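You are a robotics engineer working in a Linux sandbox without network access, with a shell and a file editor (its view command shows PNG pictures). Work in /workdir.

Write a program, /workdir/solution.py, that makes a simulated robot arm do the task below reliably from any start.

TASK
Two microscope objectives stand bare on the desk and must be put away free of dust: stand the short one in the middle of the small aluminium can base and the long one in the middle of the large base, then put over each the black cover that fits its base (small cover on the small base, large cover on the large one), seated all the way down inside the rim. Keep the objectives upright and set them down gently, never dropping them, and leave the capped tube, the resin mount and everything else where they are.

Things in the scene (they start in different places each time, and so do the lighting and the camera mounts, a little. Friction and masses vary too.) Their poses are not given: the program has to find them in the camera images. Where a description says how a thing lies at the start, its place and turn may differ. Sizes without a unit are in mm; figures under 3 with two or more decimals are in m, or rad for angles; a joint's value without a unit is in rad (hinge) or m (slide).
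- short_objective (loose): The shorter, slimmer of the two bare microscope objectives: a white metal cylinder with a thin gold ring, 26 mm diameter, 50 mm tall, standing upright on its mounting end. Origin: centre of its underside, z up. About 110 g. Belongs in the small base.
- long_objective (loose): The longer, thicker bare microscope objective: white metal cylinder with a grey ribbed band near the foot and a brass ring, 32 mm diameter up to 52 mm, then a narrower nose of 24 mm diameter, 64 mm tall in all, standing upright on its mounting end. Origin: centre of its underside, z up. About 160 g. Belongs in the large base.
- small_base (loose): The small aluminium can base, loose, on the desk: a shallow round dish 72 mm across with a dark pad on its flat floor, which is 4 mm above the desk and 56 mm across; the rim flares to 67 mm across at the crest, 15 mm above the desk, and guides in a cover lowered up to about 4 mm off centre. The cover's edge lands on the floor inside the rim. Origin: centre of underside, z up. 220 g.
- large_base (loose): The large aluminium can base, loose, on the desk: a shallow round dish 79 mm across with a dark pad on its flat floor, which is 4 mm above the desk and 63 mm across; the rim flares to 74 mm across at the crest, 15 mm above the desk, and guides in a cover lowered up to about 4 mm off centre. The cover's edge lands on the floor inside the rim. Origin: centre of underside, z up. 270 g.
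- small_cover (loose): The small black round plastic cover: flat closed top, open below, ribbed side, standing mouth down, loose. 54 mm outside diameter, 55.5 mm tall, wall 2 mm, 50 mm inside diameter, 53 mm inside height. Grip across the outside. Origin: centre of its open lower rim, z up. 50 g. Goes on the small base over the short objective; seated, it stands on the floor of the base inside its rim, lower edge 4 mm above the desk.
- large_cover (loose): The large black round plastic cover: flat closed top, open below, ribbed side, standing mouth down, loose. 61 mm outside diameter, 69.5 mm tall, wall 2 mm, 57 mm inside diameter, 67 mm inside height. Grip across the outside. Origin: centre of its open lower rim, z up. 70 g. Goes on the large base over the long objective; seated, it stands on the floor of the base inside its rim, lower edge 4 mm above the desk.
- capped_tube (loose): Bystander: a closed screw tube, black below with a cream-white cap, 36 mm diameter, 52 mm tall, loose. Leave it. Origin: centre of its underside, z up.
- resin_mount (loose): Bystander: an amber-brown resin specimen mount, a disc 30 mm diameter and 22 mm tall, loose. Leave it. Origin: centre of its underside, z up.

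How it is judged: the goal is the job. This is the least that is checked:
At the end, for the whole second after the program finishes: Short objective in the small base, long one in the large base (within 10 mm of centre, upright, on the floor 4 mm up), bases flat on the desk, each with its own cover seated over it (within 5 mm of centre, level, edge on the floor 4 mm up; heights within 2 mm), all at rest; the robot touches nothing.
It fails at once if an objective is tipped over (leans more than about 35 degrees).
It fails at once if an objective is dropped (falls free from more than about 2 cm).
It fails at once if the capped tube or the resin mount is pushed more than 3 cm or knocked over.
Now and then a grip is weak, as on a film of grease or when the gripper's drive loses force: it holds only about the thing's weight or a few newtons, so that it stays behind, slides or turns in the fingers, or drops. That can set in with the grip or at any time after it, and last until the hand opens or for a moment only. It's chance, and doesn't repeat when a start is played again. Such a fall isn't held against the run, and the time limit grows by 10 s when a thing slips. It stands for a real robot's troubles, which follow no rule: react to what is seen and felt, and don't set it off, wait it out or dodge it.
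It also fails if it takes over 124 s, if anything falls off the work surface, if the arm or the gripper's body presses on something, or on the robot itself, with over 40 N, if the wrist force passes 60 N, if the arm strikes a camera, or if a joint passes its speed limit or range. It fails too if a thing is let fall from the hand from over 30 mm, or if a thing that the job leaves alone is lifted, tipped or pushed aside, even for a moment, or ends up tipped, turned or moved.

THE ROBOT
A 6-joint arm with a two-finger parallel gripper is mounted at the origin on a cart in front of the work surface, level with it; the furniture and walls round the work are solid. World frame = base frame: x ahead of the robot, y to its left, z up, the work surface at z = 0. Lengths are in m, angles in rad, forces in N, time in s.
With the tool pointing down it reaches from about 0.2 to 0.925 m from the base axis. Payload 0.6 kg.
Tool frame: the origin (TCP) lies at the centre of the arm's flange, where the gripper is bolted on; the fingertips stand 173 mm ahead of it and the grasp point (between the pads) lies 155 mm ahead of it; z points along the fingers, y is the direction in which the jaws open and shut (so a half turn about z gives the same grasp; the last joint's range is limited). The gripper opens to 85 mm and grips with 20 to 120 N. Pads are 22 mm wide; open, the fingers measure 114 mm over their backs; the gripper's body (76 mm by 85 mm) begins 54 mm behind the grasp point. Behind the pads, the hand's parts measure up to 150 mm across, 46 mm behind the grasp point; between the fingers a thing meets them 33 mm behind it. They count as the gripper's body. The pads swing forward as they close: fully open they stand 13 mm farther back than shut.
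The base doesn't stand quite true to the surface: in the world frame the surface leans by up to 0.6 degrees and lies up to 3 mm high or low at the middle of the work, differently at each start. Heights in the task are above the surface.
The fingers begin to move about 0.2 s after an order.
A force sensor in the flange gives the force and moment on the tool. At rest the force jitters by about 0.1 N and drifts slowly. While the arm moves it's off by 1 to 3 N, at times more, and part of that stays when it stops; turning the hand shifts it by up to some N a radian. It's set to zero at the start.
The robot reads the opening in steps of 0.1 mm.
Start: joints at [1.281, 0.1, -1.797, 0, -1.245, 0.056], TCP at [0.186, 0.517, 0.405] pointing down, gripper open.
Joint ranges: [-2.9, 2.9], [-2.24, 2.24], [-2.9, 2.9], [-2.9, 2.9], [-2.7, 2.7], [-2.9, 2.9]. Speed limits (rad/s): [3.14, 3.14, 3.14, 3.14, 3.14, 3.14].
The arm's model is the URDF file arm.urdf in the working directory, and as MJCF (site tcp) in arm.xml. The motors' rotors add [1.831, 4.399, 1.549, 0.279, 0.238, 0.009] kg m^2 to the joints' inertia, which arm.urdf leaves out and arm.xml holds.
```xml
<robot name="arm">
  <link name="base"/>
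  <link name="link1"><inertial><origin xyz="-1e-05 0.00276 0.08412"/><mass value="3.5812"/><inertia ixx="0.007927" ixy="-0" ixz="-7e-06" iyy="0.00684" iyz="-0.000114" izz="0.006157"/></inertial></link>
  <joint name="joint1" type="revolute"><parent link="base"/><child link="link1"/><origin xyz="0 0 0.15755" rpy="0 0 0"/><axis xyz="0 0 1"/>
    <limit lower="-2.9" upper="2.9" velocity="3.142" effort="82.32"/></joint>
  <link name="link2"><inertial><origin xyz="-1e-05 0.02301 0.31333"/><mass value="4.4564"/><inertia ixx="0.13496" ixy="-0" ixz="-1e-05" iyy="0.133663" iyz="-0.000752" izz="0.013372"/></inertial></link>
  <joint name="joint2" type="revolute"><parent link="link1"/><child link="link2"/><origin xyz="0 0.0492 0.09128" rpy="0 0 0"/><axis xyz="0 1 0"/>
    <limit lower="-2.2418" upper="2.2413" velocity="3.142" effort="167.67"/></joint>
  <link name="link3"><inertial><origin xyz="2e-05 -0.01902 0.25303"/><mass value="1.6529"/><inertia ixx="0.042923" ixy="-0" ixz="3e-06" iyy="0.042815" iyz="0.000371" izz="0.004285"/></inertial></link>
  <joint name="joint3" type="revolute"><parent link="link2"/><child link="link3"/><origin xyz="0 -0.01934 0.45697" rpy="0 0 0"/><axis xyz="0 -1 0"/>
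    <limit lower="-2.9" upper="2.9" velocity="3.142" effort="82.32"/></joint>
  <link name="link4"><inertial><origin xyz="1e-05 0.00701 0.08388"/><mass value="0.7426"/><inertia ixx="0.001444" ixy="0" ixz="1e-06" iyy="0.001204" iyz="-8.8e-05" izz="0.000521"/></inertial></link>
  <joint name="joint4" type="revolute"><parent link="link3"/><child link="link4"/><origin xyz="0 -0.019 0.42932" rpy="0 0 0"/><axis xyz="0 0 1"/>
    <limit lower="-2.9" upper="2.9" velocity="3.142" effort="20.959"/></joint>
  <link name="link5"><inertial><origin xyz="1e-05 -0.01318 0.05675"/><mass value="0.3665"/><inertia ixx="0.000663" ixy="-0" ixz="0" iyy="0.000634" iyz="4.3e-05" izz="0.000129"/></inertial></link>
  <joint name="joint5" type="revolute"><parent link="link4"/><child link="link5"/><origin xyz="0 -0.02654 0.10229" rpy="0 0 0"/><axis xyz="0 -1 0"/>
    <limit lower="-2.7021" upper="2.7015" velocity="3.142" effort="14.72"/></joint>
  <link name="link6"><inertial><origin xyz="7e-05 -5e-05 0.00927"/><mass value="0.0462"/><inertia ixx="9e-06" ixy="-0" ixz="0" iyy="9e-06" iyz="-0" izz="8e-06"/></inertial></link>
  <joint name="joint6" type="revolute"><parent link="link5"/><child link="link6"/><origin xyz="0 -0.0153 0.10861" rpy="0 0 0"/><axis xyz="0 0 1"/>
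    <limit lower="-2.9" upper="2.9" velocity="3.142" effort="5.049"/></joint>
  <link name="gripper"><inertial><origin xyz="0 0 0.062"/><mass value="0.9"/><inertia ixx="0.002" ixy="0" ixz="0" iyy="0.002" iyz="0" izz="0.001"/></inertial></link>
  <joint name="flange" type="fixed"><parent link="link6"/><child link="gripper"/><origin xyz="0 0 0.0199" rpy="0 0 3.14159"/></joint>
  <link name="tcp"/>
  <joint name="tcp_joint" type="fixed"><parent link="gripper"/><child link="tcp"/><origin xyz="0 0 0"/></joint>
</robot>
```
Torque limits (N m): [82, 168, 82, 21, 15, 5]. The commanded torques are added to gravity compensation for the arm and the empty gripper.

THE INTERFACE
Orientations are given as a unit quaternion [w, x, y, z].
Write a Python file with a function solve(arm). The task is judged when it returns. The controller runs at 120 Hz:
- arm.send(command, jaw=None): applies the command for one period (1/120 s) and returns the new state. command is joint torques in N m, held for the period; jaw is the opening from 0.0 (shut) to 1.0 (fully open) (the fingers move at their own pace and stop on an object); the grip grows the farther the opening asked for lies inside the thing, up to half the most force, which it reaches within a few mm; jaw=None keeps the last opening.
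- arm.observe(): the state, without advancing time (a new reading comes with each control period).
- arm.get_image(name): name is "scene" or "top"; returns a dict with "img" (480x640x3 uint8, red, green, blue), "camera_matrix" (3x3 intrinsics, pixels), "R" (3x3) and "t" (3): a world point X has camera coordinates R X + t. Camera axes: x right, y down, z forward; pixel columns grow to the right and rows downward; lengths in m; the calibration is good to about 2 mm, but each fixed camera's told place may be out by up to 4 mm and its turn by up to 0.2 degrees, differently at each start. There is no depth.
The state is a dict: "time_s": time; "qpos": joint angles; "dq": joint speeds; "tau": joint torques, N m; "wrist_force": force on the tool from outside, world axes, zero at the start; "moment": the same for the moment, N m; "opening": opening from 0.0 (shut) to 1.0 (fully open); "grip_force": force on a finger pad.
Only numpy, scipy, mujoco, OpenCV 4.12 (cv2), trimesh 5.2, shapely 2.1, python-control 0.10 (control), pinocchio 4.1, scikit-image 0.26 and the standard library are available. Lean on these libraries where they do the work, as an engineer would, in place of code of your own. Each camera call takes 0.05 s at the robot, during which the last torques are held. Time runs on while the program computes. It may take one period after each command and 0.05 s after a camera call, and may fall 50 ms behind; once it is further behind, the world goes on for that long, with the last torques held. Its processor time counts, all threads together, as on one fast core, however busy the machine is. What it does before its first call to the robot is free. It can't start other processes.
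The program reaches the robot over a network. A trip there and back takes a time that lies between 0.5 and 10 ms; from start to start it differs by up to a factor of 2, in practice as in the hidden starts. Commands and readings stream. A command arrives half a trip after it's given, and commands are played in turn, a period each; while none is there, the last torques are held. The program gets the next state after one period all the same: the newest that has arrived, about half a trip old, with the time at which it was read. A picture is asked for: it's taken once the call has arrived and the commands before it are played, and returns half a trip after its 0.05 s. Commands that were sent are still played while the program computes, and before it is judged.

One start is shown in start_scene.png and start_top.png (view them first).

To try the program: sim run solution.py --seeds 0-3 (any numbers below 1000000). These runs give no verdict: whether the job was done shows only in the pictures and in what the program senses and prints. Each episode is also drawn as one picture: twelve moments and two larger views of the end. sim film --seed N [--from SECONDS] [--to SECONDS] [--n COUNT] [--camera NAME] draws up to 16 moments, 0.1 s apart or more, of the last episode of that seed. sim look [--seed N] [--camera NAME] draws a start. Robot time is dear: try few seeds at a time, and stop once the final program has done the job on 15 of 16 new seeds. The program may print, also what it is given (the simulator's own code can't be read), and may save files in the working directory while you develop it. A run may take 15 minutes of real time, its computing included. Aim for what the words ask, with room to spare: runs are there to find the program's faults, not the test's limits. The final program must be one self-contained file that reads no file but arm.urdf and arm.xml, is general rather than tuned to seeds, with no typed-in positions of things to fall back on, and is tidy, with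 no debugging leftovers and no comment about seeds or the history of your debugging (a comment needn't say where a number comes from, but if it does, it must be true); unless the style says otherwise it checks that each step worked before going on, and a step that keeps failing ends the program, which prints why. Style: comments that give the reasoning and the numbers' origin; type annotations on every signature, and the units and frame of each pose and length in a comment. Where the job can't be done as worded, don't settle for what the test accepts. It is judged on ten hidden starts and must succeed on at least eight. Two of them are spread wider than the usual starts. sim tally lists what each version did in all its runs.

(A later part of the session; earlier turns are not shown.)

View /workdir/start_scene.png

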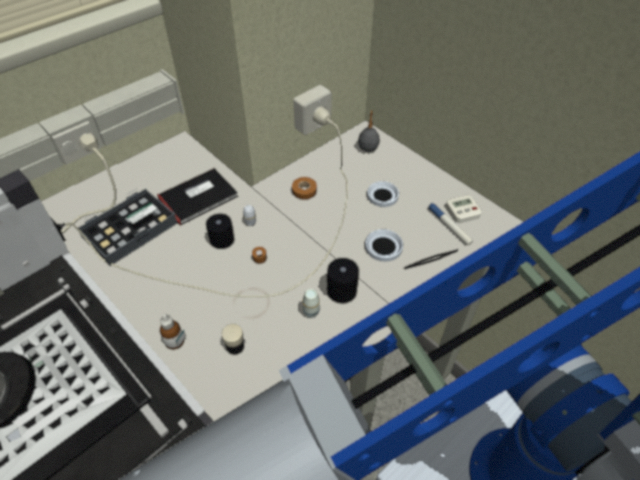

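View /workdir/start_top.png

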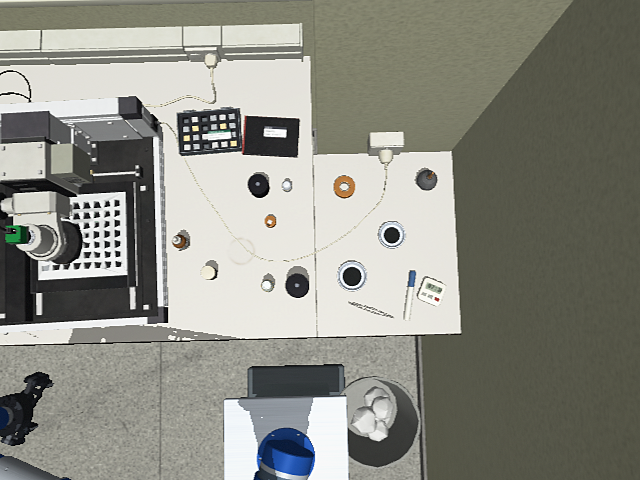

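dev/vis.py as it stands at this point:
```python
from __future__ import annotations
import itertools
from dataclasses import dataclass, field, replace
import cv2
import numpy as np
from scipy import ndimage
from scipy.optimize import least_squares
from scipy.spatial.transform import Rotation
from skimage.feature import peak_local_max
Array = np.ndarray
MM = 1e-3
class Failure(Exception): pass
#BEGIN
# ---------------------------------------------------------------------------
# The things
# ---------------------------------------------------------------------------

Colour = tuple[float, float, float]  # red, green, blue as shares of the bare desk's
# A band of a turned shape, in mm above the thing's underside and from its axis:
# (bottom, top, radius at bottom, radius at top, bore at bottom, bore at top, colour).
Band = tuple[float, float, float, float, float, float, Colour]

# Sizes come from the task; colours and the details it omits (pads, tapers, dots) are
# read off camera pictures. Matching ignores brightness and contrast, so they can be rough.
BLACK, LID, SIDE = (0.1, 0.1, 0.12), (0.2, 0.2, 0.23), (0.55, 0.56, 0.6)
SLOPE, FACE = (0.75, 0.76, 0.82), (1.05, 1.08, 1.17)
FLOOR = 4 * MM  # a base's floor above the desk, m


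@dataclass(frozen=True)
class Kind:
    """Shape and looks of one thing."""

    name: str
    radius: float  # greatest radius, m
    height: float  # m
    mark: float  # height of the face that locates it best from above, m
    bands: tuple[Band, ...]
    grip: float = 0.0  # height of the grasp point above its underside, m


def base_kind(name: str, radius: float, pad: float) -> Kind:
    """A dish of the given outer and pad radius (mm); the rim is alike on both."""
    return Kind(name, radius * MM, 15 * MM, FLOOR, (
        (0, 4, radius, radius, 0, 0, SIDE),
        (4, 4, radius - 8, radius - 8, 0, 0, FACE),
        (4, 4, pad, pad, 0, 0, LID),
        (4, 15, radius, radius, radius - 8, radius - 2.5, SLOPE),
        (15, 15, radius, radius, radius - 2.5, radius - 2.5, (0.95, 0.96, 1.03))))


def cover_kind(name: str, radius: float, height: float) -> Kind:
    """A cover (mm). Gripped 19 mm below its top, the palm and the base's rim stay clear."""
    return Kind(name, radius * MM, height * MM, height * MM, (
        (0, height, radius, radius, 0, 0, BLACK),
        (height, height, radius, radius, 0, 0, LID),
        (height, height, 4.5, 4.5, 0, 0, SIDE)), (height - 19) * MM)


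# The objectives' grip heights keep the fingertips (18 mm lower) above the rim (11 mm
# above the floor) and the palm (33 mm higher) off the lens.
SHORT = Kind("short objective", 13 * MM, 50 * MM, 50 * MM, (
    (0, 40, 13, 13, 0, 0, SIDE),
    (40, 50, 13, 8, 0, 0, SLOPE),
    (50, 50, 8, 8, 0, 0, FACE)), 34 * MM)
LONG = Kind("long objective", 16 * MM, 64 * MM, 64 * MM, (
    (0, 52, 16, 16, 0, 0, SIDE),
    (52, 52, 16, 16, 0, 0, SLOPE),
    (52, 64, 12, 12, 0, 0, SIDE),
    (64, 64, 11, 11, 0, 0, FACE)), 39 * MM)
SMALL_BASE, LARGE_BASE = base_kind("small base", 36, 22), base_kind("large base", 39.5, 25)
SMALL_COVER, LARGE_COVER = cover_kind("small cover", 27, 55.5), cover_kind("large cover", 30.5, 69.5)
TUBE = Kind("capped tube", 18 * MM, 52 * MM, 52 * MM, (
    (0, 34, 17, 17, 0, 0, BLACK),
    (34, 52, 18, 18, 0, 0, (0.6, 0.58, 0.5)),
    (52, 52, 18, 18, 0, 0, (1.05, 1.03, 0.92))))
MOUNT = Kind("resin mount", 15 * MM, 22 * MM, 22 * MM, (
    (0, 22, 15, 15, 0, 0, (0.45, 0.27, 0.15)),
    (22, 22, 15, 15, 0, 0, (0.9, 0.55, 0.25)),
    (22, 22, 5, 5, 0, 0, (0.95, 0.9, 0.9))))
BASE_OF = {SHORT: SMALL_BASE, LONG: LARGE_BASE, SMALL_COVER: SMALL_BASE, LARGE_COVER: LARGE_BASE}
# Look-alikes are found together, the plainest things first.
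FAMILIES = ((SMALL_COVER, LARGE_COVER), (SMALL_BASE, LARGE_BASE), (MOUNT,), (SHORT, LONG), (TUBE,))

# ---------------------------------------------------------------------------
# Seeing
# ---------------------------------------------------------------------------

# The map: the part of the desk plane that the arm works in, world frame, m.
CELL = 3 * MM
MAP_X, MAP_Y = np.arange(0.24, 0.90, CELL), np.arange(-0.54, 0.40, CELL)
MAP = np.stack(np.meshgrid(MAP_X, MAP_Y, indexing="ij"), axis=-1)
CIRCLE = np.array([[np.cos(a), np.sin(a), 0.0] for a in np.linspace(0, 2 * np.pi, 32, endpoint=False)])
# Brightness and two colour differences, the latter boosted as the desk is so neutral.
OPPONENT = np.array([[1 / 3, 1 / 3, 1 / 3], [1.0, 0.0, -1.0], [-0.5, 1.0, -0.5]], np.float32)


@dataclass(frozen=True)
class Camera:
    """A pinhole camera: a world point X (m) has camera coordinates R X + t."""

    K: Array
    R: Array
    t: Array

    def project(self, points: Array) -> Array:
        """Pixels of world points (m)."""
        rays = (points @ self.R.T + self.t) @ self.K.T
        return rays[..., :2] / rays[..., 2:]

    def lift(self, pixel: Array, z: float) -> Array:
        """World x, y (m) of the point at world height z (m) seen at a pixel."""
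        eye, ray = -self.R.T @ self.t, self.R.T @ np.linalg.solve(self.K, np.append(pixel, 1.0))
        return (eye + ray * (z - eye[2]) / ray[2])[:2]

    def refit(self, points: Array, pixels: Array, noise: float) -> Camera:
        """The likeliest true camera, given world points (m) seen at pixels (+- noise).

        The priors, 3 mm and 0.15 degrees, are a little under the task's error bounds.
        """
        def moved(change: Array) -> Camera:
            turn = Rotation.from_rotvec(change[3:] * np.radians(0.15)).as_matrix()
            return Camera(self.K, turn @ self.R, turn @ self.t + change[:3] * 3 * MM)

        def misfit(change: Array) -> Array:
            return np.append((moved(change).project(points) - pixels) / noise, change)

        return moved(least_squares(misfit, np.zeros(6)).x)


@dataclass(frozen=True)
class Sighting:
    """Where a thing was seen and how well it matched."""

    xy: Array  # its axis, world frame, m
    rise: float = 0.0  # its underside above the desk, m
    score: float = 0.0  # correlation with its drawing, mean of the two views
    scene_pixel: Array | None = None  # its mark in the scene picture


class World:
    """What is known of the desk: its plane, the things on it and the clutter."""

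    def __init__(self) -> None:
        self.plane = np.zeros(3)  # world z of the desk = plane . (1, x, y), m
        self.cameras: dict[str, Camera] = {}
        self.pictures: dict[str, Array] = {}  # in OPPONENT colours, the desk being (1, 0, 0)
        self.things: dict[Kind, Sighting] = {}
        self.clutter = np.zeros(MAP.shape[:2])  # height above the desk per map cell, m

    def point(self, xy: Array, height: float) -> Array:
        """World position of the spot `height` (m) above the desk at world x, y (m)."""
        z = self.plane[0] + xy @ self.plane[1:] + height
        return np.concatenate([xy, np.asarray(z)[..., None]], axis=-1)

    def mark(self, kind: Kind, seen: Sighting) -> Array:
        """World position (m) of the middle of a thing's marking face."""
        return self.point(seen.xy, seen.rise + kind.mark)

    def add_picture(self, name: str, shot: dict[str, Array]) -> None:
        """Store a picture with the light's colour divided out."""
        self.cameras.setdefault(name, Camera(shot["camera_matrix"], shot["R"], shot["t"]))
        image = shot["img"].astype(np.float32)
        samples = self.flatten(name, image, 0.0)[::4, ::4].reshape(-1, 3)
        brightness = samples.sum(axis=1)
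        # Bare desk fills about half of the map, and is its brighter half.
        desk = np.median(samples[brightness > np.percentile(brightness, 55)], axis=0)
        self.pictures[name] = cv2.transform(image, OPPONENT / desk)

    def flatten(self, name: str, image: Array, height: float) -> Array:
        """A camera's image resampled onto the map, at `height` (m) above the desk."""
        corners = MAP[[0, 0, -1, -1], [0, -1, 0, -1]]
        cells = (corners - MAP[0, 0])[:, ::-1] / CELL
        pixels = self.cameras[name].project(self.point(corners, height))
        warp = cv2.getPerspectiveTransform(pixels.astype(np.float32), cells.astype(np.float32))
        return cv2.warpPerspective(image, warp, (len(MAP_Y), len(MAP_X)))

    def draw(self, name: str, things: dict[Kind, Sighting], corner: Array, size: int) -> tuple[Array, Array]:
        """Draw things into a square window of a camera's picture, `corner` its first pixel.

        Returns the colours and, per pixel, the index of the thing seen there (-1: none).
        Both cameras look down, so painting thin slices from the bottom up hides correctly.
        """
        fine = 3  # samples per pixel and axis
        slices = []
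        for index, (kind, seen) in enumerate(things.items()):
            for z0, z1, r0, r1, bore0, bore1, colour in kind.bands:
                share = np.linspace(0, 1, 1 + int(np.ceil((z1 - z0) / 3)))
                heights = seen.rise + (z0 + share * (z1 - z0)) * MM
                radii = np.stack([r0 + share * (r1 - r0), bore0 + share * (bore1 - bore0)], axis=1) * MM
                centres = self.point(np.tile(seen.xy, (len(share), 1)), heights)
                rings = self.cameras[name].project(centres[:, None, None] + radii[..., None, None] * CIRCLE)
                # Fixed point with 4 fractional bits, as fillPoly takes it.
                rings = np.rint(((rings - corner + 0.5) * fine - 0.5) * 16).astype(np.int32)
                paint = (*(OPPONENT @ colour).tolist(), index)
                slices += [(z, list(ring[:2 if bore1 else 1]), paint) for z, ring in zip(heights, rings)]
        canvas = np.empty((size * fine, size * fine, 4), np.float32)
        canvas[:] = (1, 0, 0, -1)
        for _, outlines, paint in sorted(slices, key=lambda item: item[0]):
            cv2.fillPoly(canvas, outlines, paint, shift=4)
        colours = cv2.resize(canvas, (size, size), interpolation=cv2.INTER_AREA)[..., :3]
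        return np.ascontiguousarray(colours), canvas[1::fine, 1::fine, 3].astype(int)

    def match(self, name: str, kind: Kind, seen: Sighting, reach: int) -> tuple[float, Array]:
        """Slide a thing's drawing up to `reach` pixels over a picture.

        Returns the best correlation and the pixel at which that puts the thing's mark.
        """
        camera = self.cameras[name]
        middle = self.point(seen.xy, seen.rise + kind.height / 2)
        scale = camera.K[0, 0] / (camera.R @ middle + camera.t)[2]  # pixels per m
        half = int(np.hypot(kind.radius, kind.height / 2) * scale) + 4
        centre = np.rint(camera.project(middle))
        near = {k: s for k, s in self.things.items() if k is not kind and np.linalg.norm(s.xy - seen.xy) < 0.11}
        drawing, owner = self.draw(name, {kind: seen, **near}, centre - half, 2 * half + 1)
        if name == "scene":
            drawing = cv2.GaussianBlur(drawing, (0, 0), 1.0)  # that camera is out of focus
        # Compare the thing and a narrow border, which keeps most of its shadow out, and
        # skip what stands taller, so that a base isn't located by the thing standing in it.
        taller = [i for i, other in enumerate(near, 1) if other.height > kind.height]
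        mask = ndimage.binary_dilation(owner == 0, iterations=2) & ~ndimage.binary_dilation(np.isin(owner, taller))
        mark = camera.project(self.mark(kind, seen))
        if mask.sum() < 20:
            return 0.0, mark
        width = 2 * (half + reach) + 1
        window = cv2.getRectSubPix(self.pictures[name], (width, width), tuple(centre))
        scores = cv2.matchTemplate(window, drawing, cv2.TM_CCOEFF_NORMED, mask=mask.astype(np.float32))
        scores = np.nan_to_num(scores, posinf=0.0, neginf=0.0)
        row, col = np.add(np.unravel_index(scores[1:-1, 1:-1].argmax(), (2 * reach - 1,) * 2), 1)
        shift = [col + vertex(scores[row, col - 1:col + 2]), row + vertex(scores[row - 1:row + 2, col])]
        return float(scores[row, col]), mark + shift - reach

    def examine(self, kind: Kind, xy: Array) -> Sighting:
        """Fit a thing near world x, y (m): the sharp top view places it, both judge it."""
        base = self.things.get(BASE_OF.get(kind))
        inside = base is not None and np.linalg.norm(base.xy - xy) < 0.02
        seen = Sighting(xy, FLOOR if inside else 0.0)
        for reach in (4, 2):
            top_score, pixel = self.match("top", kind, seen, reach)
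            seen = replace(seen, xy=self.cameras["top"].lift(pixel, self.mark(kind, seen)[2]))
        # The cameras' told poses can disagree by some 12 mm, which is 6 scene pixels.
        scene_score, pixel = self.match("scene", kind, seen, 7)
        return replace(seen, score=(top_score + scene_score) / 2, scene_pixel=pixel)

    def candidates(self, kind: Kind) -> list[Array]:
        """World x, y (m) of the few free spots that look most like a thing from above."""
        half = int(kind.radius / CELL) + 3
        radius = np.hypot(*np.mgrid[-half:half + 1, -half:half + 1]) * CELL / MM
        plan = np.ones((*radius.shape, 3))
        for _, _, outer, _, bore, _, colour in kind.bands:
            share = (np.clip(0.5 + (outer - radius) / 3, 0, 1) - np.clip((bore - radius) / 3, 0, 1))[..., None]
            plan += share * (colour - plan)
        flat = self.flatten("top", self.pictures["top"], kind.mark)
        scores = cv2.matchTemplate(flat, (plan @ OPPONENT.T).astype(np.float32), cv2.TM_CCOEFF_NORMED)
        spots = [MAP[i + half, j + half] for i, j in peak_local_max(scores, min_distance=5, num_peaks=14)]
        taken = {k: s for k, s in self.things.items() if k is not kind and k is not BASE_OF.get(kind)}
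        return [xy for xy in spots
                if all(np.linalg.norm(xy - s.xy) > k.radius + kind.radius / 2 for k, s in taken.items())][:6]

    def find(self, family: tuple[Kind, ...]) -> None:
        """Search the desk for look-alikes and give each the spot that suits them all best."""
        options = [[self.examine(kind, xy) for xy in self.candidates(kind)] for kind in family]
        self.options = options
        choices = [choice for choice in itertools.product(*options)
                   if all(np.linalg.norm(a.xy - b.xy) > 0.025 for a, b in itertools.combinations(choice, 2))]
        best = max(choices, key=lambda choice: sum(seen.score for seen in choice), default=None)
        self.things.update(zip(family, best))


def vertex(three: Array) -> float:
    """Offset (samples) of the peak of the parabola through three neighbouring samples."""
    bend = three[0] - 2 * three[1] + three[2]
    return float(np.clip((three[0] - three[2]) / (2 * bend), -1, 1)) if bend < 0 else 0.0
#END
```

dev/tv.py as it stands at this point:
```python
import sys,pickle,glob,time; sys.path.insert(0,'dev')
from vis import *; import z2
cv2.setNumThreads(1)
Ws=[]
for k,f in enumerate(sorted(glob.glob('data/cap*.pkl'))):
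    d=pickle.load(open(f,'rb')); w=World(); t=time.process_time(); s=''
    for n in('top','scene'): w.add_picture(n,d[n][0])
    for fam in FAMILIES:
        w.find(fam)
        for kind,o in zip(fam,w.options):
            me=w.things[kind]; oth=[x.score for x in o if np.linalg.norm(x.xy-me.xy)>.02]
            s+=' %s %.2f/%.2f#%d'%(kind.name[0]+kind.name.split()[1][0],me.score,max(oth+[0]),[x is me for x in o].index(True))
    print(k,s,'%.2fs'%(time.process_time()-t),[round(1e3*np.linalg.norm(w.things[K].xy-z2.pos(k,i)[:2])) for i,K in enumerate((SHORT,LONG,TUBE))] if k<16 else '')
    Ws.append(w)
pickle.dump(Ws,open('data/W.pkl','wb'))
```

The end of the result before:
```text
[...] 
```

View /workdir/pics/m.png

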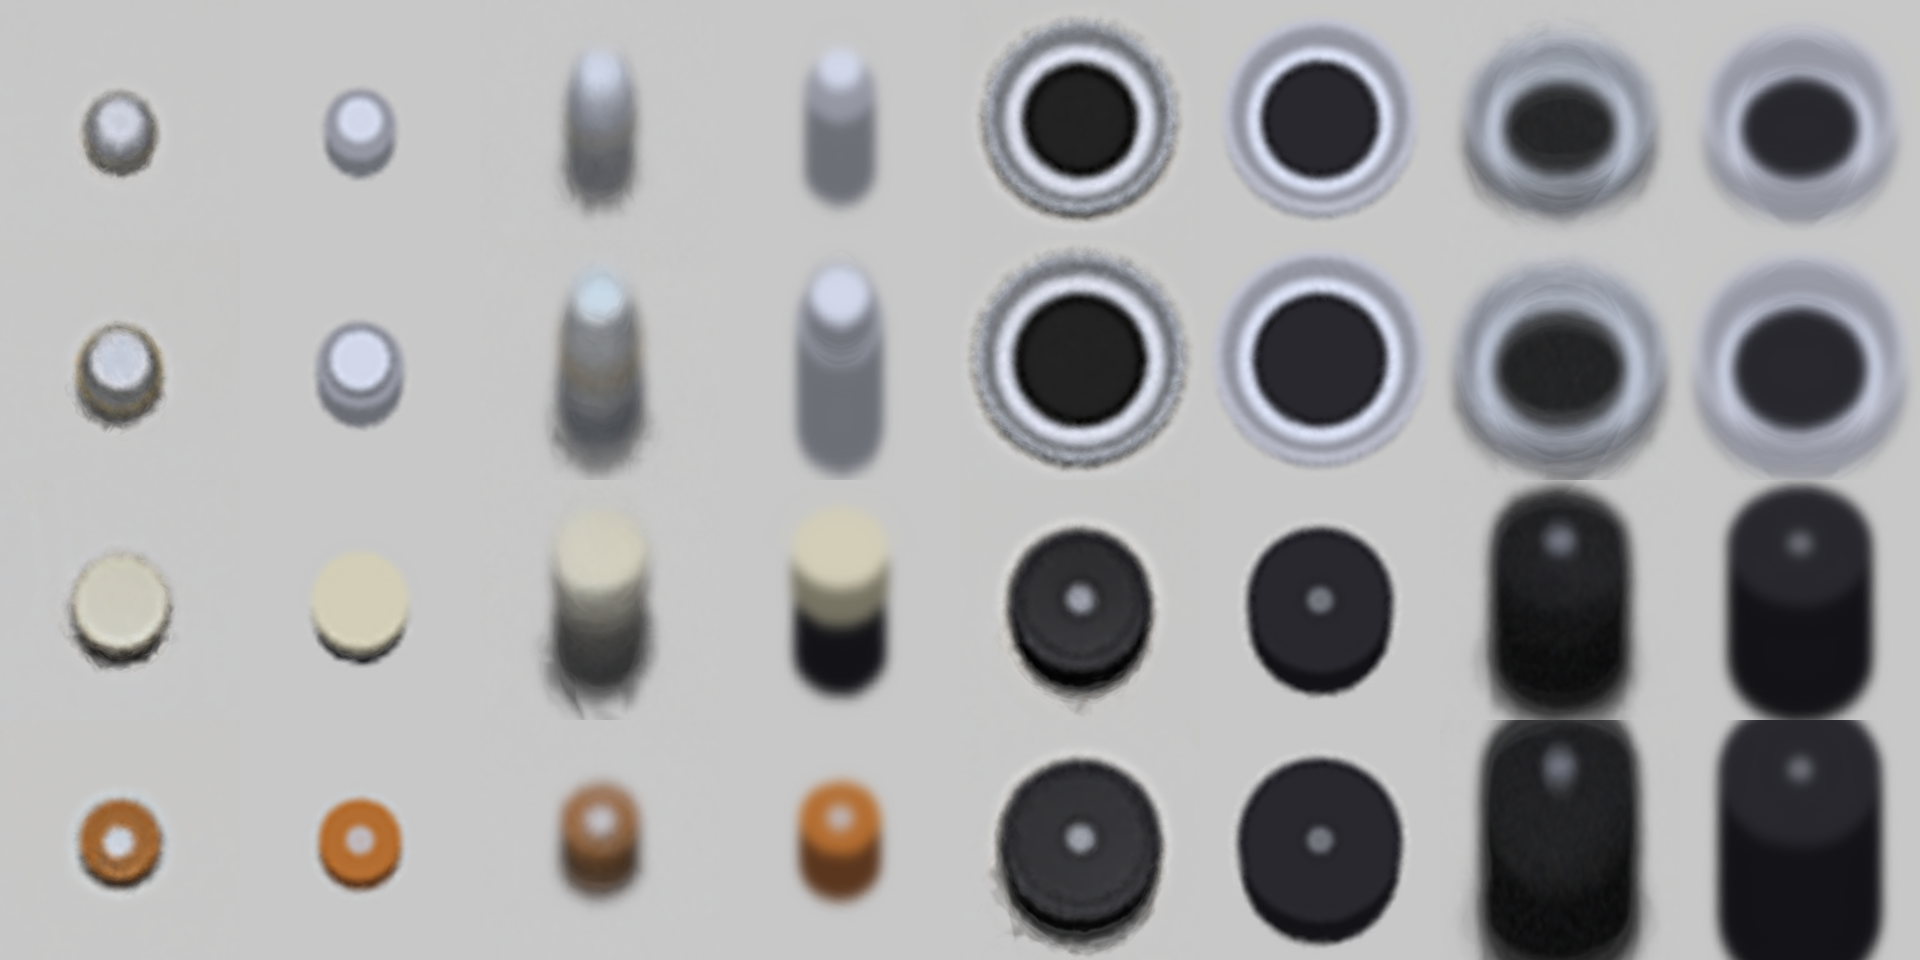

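```bash
cd /workdir; python - <<'E'
import re
s=open('dev/vis.py').read()
s=s.replace('''BLACK, LID, SIDE = (0.1, 0.1, 0.12), (0.2, 0.2, 0.23), (0.55, 0.56, 0.6)
SLOPE, FACE = (0.75, 0.76, 0.82), (1.05, 1.08, 1.17)''','''BLACK, LID, SIDE = (0.12, 0.12, 0.12), (0.2, 0.2, 0.21), (0.53, 0.53, 0.55)
SLOPE, FACE = (0.7, 0.71, 0.75), (1.04, 1.07, 1.14)''')
s=s.replace("(0.95, 0.96, 1.03))))","(0.85, 0.86, 0.9))))")
s=s.replace("(height, height, 4.5, 4.5, 0, 0, SIDE))","(height, height, 5, 5, 0, 0, SLOPE))")
s=s.replace('''    (40, 50, 13, 8, 0, 0, SLOPE),
    (50, 50, 8, 8, 0, 0, FACE))''','''    (40, 50, 12.5, 7, 0, 0, SLOPE),
    (50, 50, 7, 7, 0, 0, FACE))''').replace("(0, 40, 13, 13, 0, 0, SIDE)","(0, 40, 12.5, 12.5, 0, 0, SIDE)")
s=s.replace('''    (0, 52, 16, 16, 0, 0, SIDE),
    (52, 52, 16, 16, 0, 0, SLOPE),
    (52, 64, 12, 12, 0, 0, SIDE),
    (64, 64, 11, 11, 0, 0, FACE))''','''    (0, 32, 16, 16, 0, 0, SIDE),
    (32, 36, 15.5, 15.5, 0, 0, (0.68, 0.62, 0.5)),
    (36, 52, 14.5, 14.5, 0, 0, (0.62, 0.62, 0.63)),
    (52, 64, 12, 11, 0, 0, SLOPE),
    (64, 64, 10, 10, 0, 0, FACE))''')
s=s.replace('36, 22)','36, 21)').replace('39.5, 25)','39.5, 24.5)')
s=s.replace('''    (0, 34, 17, 17, 0, 0, BLACK),
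    (34, 52, 18, 18, 0, 0, (0.6, 0.58, 0.5)),
    (52, 52, 18, 18, 0, 0, (1.05, 1.03, 0.92))))''','''    (0, 34, 17, 17, 0, 0, LID),
    (34, 52, 18, 18, 0, 0, (0.58, 0.57, 0.52)),
    (52, 52, 16.5, 16.5, 0, 0, (1.03, 1.02, 0.94))))''')
s=s.replace("(0.45, 0.27, 0.15)","(0.42, 0.29, 0.19)").replace("(0.9, 0.55, 0.25)","(0.78, 0.5, 0.26)").replace("(0.95, 0.9, 0.9)","FACE")
a=s.index("    def match("); b=s.index("    def examine(")
s=s[:a]+'''    def correlate(self, name: str, kind: Kind, seen: Sighting, reach: int, near: dict[Kind, Sighting]) -> Array:
        """Correlation of a thing's drawing with a picture, for shifts of +- `reach` pixels."""
        camera = self.cameras[name]
        middle = self.point(seen.xy, seen.rise + kind.height / 2)
        scale = camera.K[0, 0] / (camera.R @ middle + camera.t)[2]  # pixels per m
        half = int(np.hypot(kind.radius, kind.height / 2) * scale) + 3
        centre = np.rint(camera.project(middle))
        drawing, owner = self.draw(name, {kind: seen, **near}, centre - half, 2 * half + 1)
        if name == "scene":
            drawing = cv2.GaussianBlur(drawing, (0, 0), 1.2)  # that camera is out of focus
        # Compare the thing and a narrow border, which keeps most of its shadow out, and
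        # skip what stands taller, so that a base isn't located by the thing standing in it.
        taller = [i for i, other in enumerate(near, 1) if other.height > kind.height]
        mask = ndimage.binary_dilation(owner == 0, iterations=2) & ~ndimage.binary_dilation(np.isin(owner, taller))
        if mask.sum() < 20:
            return np.zeros((2 * reach + 1,) * 2)
        window = cv2.getRectSubPix(self.pictures[name], (2 * (half + reach) + 1,) * 2, tuple(centre))
        weights = mask.astype(np.float32)
        pattern = (drawing - drawing[mask].mean(axis=0)) * weights[..., None]
        means = cv2.filter2D(window, -1, weights / weights.sum())[half:-half, half:-half]
        power = cv2.matchTemplate((window ** 2).sum(axis=2), weights / weights.sum(), cv2.TM_CCORR)
        # The added variance keeps faint stains on the bare desk from matching anything well.
        variance = np.maximum(power - (means ** 2).sum(axis=2), 0) + 0.05 ** 2
        return cv2.matchTemplate(window, pattern, cv2.TM_CCORR) / np.sqrt(variance * weights.sum() * (pattern ** 2).sum())

    def match(self, name: str, kind: Kind, seen: Sighting, reach: int) -> tuple[float, Array]:
        """The best correlation within `reach` pixels, and the pixel of the thing's mark there."""
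        near = {k: s for k, s in self.things.items() if k is not kind and np.linalg.norm(s.xy - seen.xy) < 0.11}
        scores = self.correlate(name, kind, seen, reach + 1, near)
        row, col = np.add(np.unravel_index(scores[1:-1, 1:-1].argmax(), (2 * reach + 1,) * 2), 1)
        shift = np.array([col + vertex(scores[row, col - 1:col + 2]), row + vertex(scores[row - 1:row + 2, col])])
        return float(scores[row, col]), self.cameras[name].project(self.mark(kind, seen)) + shift - reach - 1

'''+s[b:]
a=s.index("    def candidates("); b=s.index("    def find(")
s=s[:a]+'''    def candidates(self, kind: Kind) -> list[Array]:
        """World x, y (m) of the few free spots that look most like a thing in both views."""
        total = np.zeros(MAP.shape[:2], np.float32)
        # The angle of view changes over the desk, so each tile of the map gets its own drawing.
        for rows, cols in itertools.product(np.array_split(range(len(MAP_X)), 3), np.array_split(range(len(MAP_Y)), 4)):
            tile = np.ix_(rows, cols)
            seen = Sighting(MAP[tile].mean(axis=(0, 1)))
            for name, camera in self.cameras.items():
                shifts = camera.project(self.point(MAP[tile], kind.height / 2))
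                shifts -= camera.project(self.point(seen.xy, kind.height / 2))
                reach = int(np.abs(shifts).max()) + 1
                scores = self.correlate(name, kind, seen, reach, {})
                if name == "scene":
                    scores = ndimage.maximum_filter(scores, 2 * MISALIGNMENT + 1)
                total[tile] += cv2.remap(scores, (shifts + reach).astype(np.float32), None, cv2.INTER_LINEAR)
        for other, seen in self.things.items():
            if other is not kind and other is not BASE_OF.get(kind):
                total[np.linalg.norm(MAP - seen.xy, axis=-1) < other.radius + kind.radius / 2] = 0
        return [MAP[i, j] for i, j in peak_local_max(total, min_distance=7, num_peaks=5)]

'''+s[b:]
s=s.replace('''        # The cameras' told poses can disagree by some 12 mm, which is 6 scene pixels.
''','').replace('seen, 7)','seen, MISALIGNMENT)').replace("(4, 2)","(3, 1)")
s=s.replace('''# Brightness and two''','''MISALIGNMENT = 6  # scene pixels (2 mm each) by which the cameras' told poses can disagree
# Brightness and two''')
s=s.replace('''

def vertex''','''
    def map_clutter(self) -> None:
        """Estimate the height of whatever else stands about, walls included.

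        A spot in space can be solid only if it is in front of something other than bare
        desk in both views (a visual hull), so the heights err on the high side.
        """
        masks = {}
        for name, picture in self.pictures.items():
            light, tint = picture[..., 0], np.hypot(picture[..., 1], picture[..., 2])
            if name == "top":
                # Shadows are grey and at least half as bright as the desk; black is as dark as the covers.
                black = np.percentile(self.flatten(name, picture, 0.0)[..., 0], 2)
                mask = (light < black + 0.4 * (1 - black)) | (tint > 0.2)
                _, owner = self.draw(name, self.things, np.zeros(2), picture.shape[1], fine=1)
                mask &= ~ndimage.binary_dilation(owner[:picture.shape[0]] >= 0, iterations=4)
            else:
                mask = (light < 0.8) | (tint > 0.12)
            # Fill in pale caps and labels, then drop hairlines such as the cable and the seam.
            mask = ndimage.binary_closing(mask, iterations=2)
            mask = remove_small_holes(mask, 150)
            masks[name] = ndimage.binary_opening(mask, np.ones((3, 3))).astype(np.uint8)
        levels = np.arange(0.0, CLUTTER_TOP + MM, 0.01)
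        hull = np.array([self.flatten("top", masks["top"], z) & self.flatten("scene", masks["scene"], z) for z in levels])
        parts, _ = ndimage.label(hull)
        standing = np.isin(parts, parts[0][parts[0] > 0])  # what floats is a chance overlap
        self.clutter = (standing * levels[:, None, None]).max(axis=0)


def vertex''')
s=s.replace("corner: Array, size: int)","corner: Array, size: int, fine: int = 3)").replace("        fine = 3  # samples per pixel and axis\n","").replace("canvas[1::fine, 1::fine, 3]","canvas[fine // 2::fine, fine // 2::fine, 3]")
s=s.replace("MISALIGNMENT = 6","CLUTTER_TOP = 0.13  # m above the desk; clutter that reaches this is taken for a wall\nMISALIGNMENT = 6")
s=s.replace("from skimage.feature import peak_local_max","from skimage.feature import peak_local_max\nfrom skimage.morphology import remove_small_holes")
s=s.replace("remove_small_holes(mask, 150)","remove_small_holes(mask, max_size=150)")
open('dev/vis.py','w').write(s)
t=open('dev/tv.py').read()
t=t.replace("    Ws.append(w)","""    w.cameras['scene']=w.cameras['scene'].refit(np.array([w.mark(K,x) for K,x in w.things.items()]),np.array([x.scene_pixel for x in w.things.values()]),1.)
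    t=time.process_time(); w.map_clutter(); print('      ',round(time.process_time()-t,2),[np.round(w.cameras['scene'].project(w.mark(K,x))-x.scene_pixel,1).tolist() for K,x in w.things.items()])
    Ws.append(w)""")
t+='''
ims=[]
for w in Ws[-16:]:
    a=np.clip(w.flatten('top',w.pictures['top'],0)[...,0]*200,0,255).astype('u1'); a=cv2.cvtColor(a,cv2.COLOR_GRAY2BGR)
    c=cv2.applyColorMap((w.clutter/.13*255).astype('u1'),cv2.COLORMAP_JET); a[w.clutter>0]=c[w.clutter>0]
    ims.append(cv2.resize(a[::-1,::-1],None,fx=1.5,fy=1.5))
cv2.imwrite('pics/m.png',np.vstack([np.hstack(ims[i*4:i*4+4]) for i in range(4)]))
'''
open('dev/tv.py','w').write(t)
E
OMP_NUM_THREADS=1 OPENBLAS_NUM_THREADS=1 python dev/tv.py
```

View /workdir/pics/m.png

```text
0  sc 0.90/0.70#0 lc 0.91/0.73#0 sb 0.94/0.73#0 lb 0.94/0.81#0 rm 0.85/0.49#0 so 0.79/0.70#0 lo 0.79/0.75#0 ct 0.82/0.60#0 2.10s [4, 3, 1]
       0.06 [[-0.2, 0.3], [0.1, 0.2], [-0.1, -0.5], [-0.2, -0.3], [-0.2, -0.0], [0.8, -0.6], [-0.6, 0.4], [-0.3, 0.2]]
1  sc 0.90/0.81#0 lc 0.91/0.74#0 sb 0.93/0.71#0 lb 0.94/0.77#0 rm 0.90/0.40#0 so 0.81/0.63#0 lo 0.83/0.71#0 ct 0.81/0.59#0 2.10s [4, 3, 1]
       0.05 [[0.2, 0.5], [0.0, 0.8], [-0.3, 0.5], [0.4, 0.2], [0.3, -0.4], [-0.2, 0.1], [-0.2, -1.0], [-0.2, -0.7]]
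2  sc 0.90/0.62#0 lc 0.89/0.66#0 sb 0.88/0.70#0 lb 0.89/0.74#0 rm 0.85/0.43#0 so 0.69/0.62#1 lo 0.84/0.74#2 ct 0.62/0.58#0 2.11s [562, 171, 412]
       0.05 [[1.2, -1.0], [0.1, -1.8], [0.2, -1.9], [0.5, -1.2], [0.6, -1.0], [1.2, -0.9], [-1.7, -1.4], [-2.1, 8.1]]
3  sc 0.93/0.74#0 lc 0.92/0.65#0 sb 0.95/0.71#0 lb 0.94/0.79#0 rm 0.91/0.53#0 so 0.89/0.68#0 lo 0.85/0.70#0 ct 0.91/0.60#0 2.18s [4, 4, 3]
       0.05 [[0.2, -0.3], [0.1, -0.3], [0.0, 0.1], [0.2, -0.1], [-0.2, 0.7], [0.1, -1.2], [-0.0, 0.6], [-0.1, 0.5]]
4  sc 0.95/0.72#0 lc 0.94/0.69#0 sb 0.94/0.72#0 lb 0.94/0.79#0 rm 0.87/0.56#0 so 0.85/0.74#0 lo 0.88/0.83#0 ct 0.82/0.59#0 2.15s [1, 3, 1]
       0.05 [[0.3, 0.5], [0.1, 0.4], [-0.4, -0.4], [0.2, -0.5], [0.5, 0.1], [-0.1, -0.2], [-0.1, 0.4], [-0.3, 0.3]]
5  sc 0.91/0.70#0 lc 0.90/0.65#0 sb 0.94/0.74#0 lb 0.93/0.76#0 rm 0.91/0.50#0 so 0.86/0.64#0 lo 0.88/0.70#0 ct 0.65/0.59#0 2.05s [5, 4, 2]
       0.05 [[0.4, 0.1], [0.3, -0.3], [0.3, -0.2], [0.2, -0.2], [0.2, -0.2], [-0.3, -0.1], [-0.2, 0.5], [-0.3, 0.8]]
6  sc 0.93/0.76#0 lc 0.93/0.74#0 sb 0.91/0.72#0 lb 0.92/0.78#0 rm 0.91/0.51#0 so 0.85/0.59#0 lo 0.87/0.76#0 ct 0.80/0.58#0 2.08s [2, 1, 1]
       0.06 [[0.2, -0.2], [0.3, 0.2], [-0.0, -0.1], [0.1, 0.0], [0.2, -0.0], [-0.1, -0.6], [-0.2, 0.5], [-0.2, 0.3]]
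7  sc 0.94/0.74#0 lc 0.87/0.67#0 sb 0.92/0.70#0 lb 0.93/0.78#0 rm 0.91/0.57#0 so 0.91/0.68#0 lo 0.88/0.72#0 ct 0.87/0.58#0 2.31s [4, 6, 1]
       0.06 [[0.1, 0.1], [-0.2, -0.4], [-0.1, 0.6], [-0.2, -0.3], [-0.3, -0.5], [-0.1, -0.3], [-0.0, 0.4], [0.4, -0.0]]
8  sc 0.94/0.71#0 lc 0.92/0.67#0 sb 0.94/0.72#0 lb 0.94/0.78#0 rm 0.91/0.57#0 so 0.87/0.70#0 lo 0.89/0.84#0 ct 0.86/0.59#0 2.23s [3, 4, 1]
       0.06 [[0.0, 0.2], [0.1, -0.1], [-0.1, 0.1], [0.1, 0.2], [0.1, 0.1], [0.3, -0.6], [-0.2, 0.1], [0.0, 0.3]]
9  sc 0.92/0.73#0 lc 0.91/0.71#0 sb 0.92/0.69#0 lb 0.94/0.77#0 rm 0.88/0.47#0 so 0.86/0.63#0 lo 0.88/0.71#0 ct 0.84/0.65#0 2.27s [5, 3, 2]
       0.05 [[0.2, -0.1], [0.3, -0.5], [-0.2, 0.2], [-0.0, -0.3], [0.1, 0.3], [-0.2, -0.8], [-0.4, 0.2], [-0.3, 0.5]]
10  sc 0.91/0.71#0 lc 0.92/0.71#0 sb 0.92/0.70#0 lb 0.94/0.78#0 rm 0.91/0.47#0 so 0.79/0.60#0 lo 0.82/0.69#0 ct 0.77/0.61#0 2.12s [4, 2, 1]
       0.05 [[-0.4, 0.5], [0.1, 0.1], [-0.1, 0.0], [0.0, 0.2], [0.3, 0.2], [0.1, -1.0], [-0.3, 0.1], [0.2, -0.0]]
11  sc 0.92/0.62#0 lc 0.92/0.65#0 sb 0.86/0.69#0 lb 0.88/0.75#0 rm 0.87/0.48#0 so 0.68/0.65#2 lo 0.78/0.75#0 ct 0.88/0.59#0 2.10s [3, 5, 1]
       0.05 [[0.3, 0.2], [0.5, -0.1], [0.6, 0.4], [0.5, 0.2], [0.3, 0.3], [-1.0, -0.6], [-0.9, -0.5], [-0.1, 0.1]]
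12  sc 0.93/0.73#0 lc 0.93/0.69#0 sb 0.93/0.72#0 lb 0.96/0.79#0 rm 0.89/0.51#0 so 0.91/0.74#0 lo 0.91/0.70#0 ct 0.84/0.60#0 2.16s [5, 4, 1]
       0.05 [[0.1, 0.1], [-0.0, 0.1], [0.4, 0.5], [-0.0, -0.2], [0.0, 0.2], [-0.4, -1.0], [-0.2, 0.4], [-0.2, 0.4]]
13  sc 0.95/0.74#0 lc 0.92/0.67#0 sb 0.93/0.71#0 lb 0.94/0.79#0 rm 0.91/0.48#0 so 0.85/0.72#0 lo 0.88/0.69#0 ct 0.90/0.60#0 2.28s [2, 2, 2]
       0.05 [[0.2, 0.1], [-0.5, 0.3], [-0.0, 0.1], [-0.3, 0.2], [0.2, -0.0], [-0.2, -0.9], [-0.0, 0.1], [0.3, 0.1]]
14  sc 0.90/0.65#0 lc 0.86/0.69#0 sb 0.90/0.70#0 lb 0.93/0.78#0 rm 0.84/0.49#0 so 0.68/0.66#1 lo 0.74/0.74#1 ct 0.73/0.66#3 2.31s [556, 205, 10]
       0.05 [[1.3, 1.1], [1.3, 1.0], [1.5, 0.9], [1.7, 1.3], [1.8, 0.7], [-0.2, 1.1], [-4.2, -4.8], [-3.5, -1.3]]
15  sc 0.91/0.73#0 lc 0.90/0.70#0 sb 0.92/0.71#0 lb 0.93/0.73#0 rm 0.89/0.57#0 so 0.85/0.70#0 lo 0.87/0.84#0 ct 0.83/0.56#0 2.17s [5, 5, 1]
       0.05 [[0.1, -1.0], [0.0, -1.2], [-0.1, 0.1], [0.0, -0.5], [-0.1, 0.1], [-0.2, -0.3], [-0.6, 0.7], [0.4, 1.6]]
```

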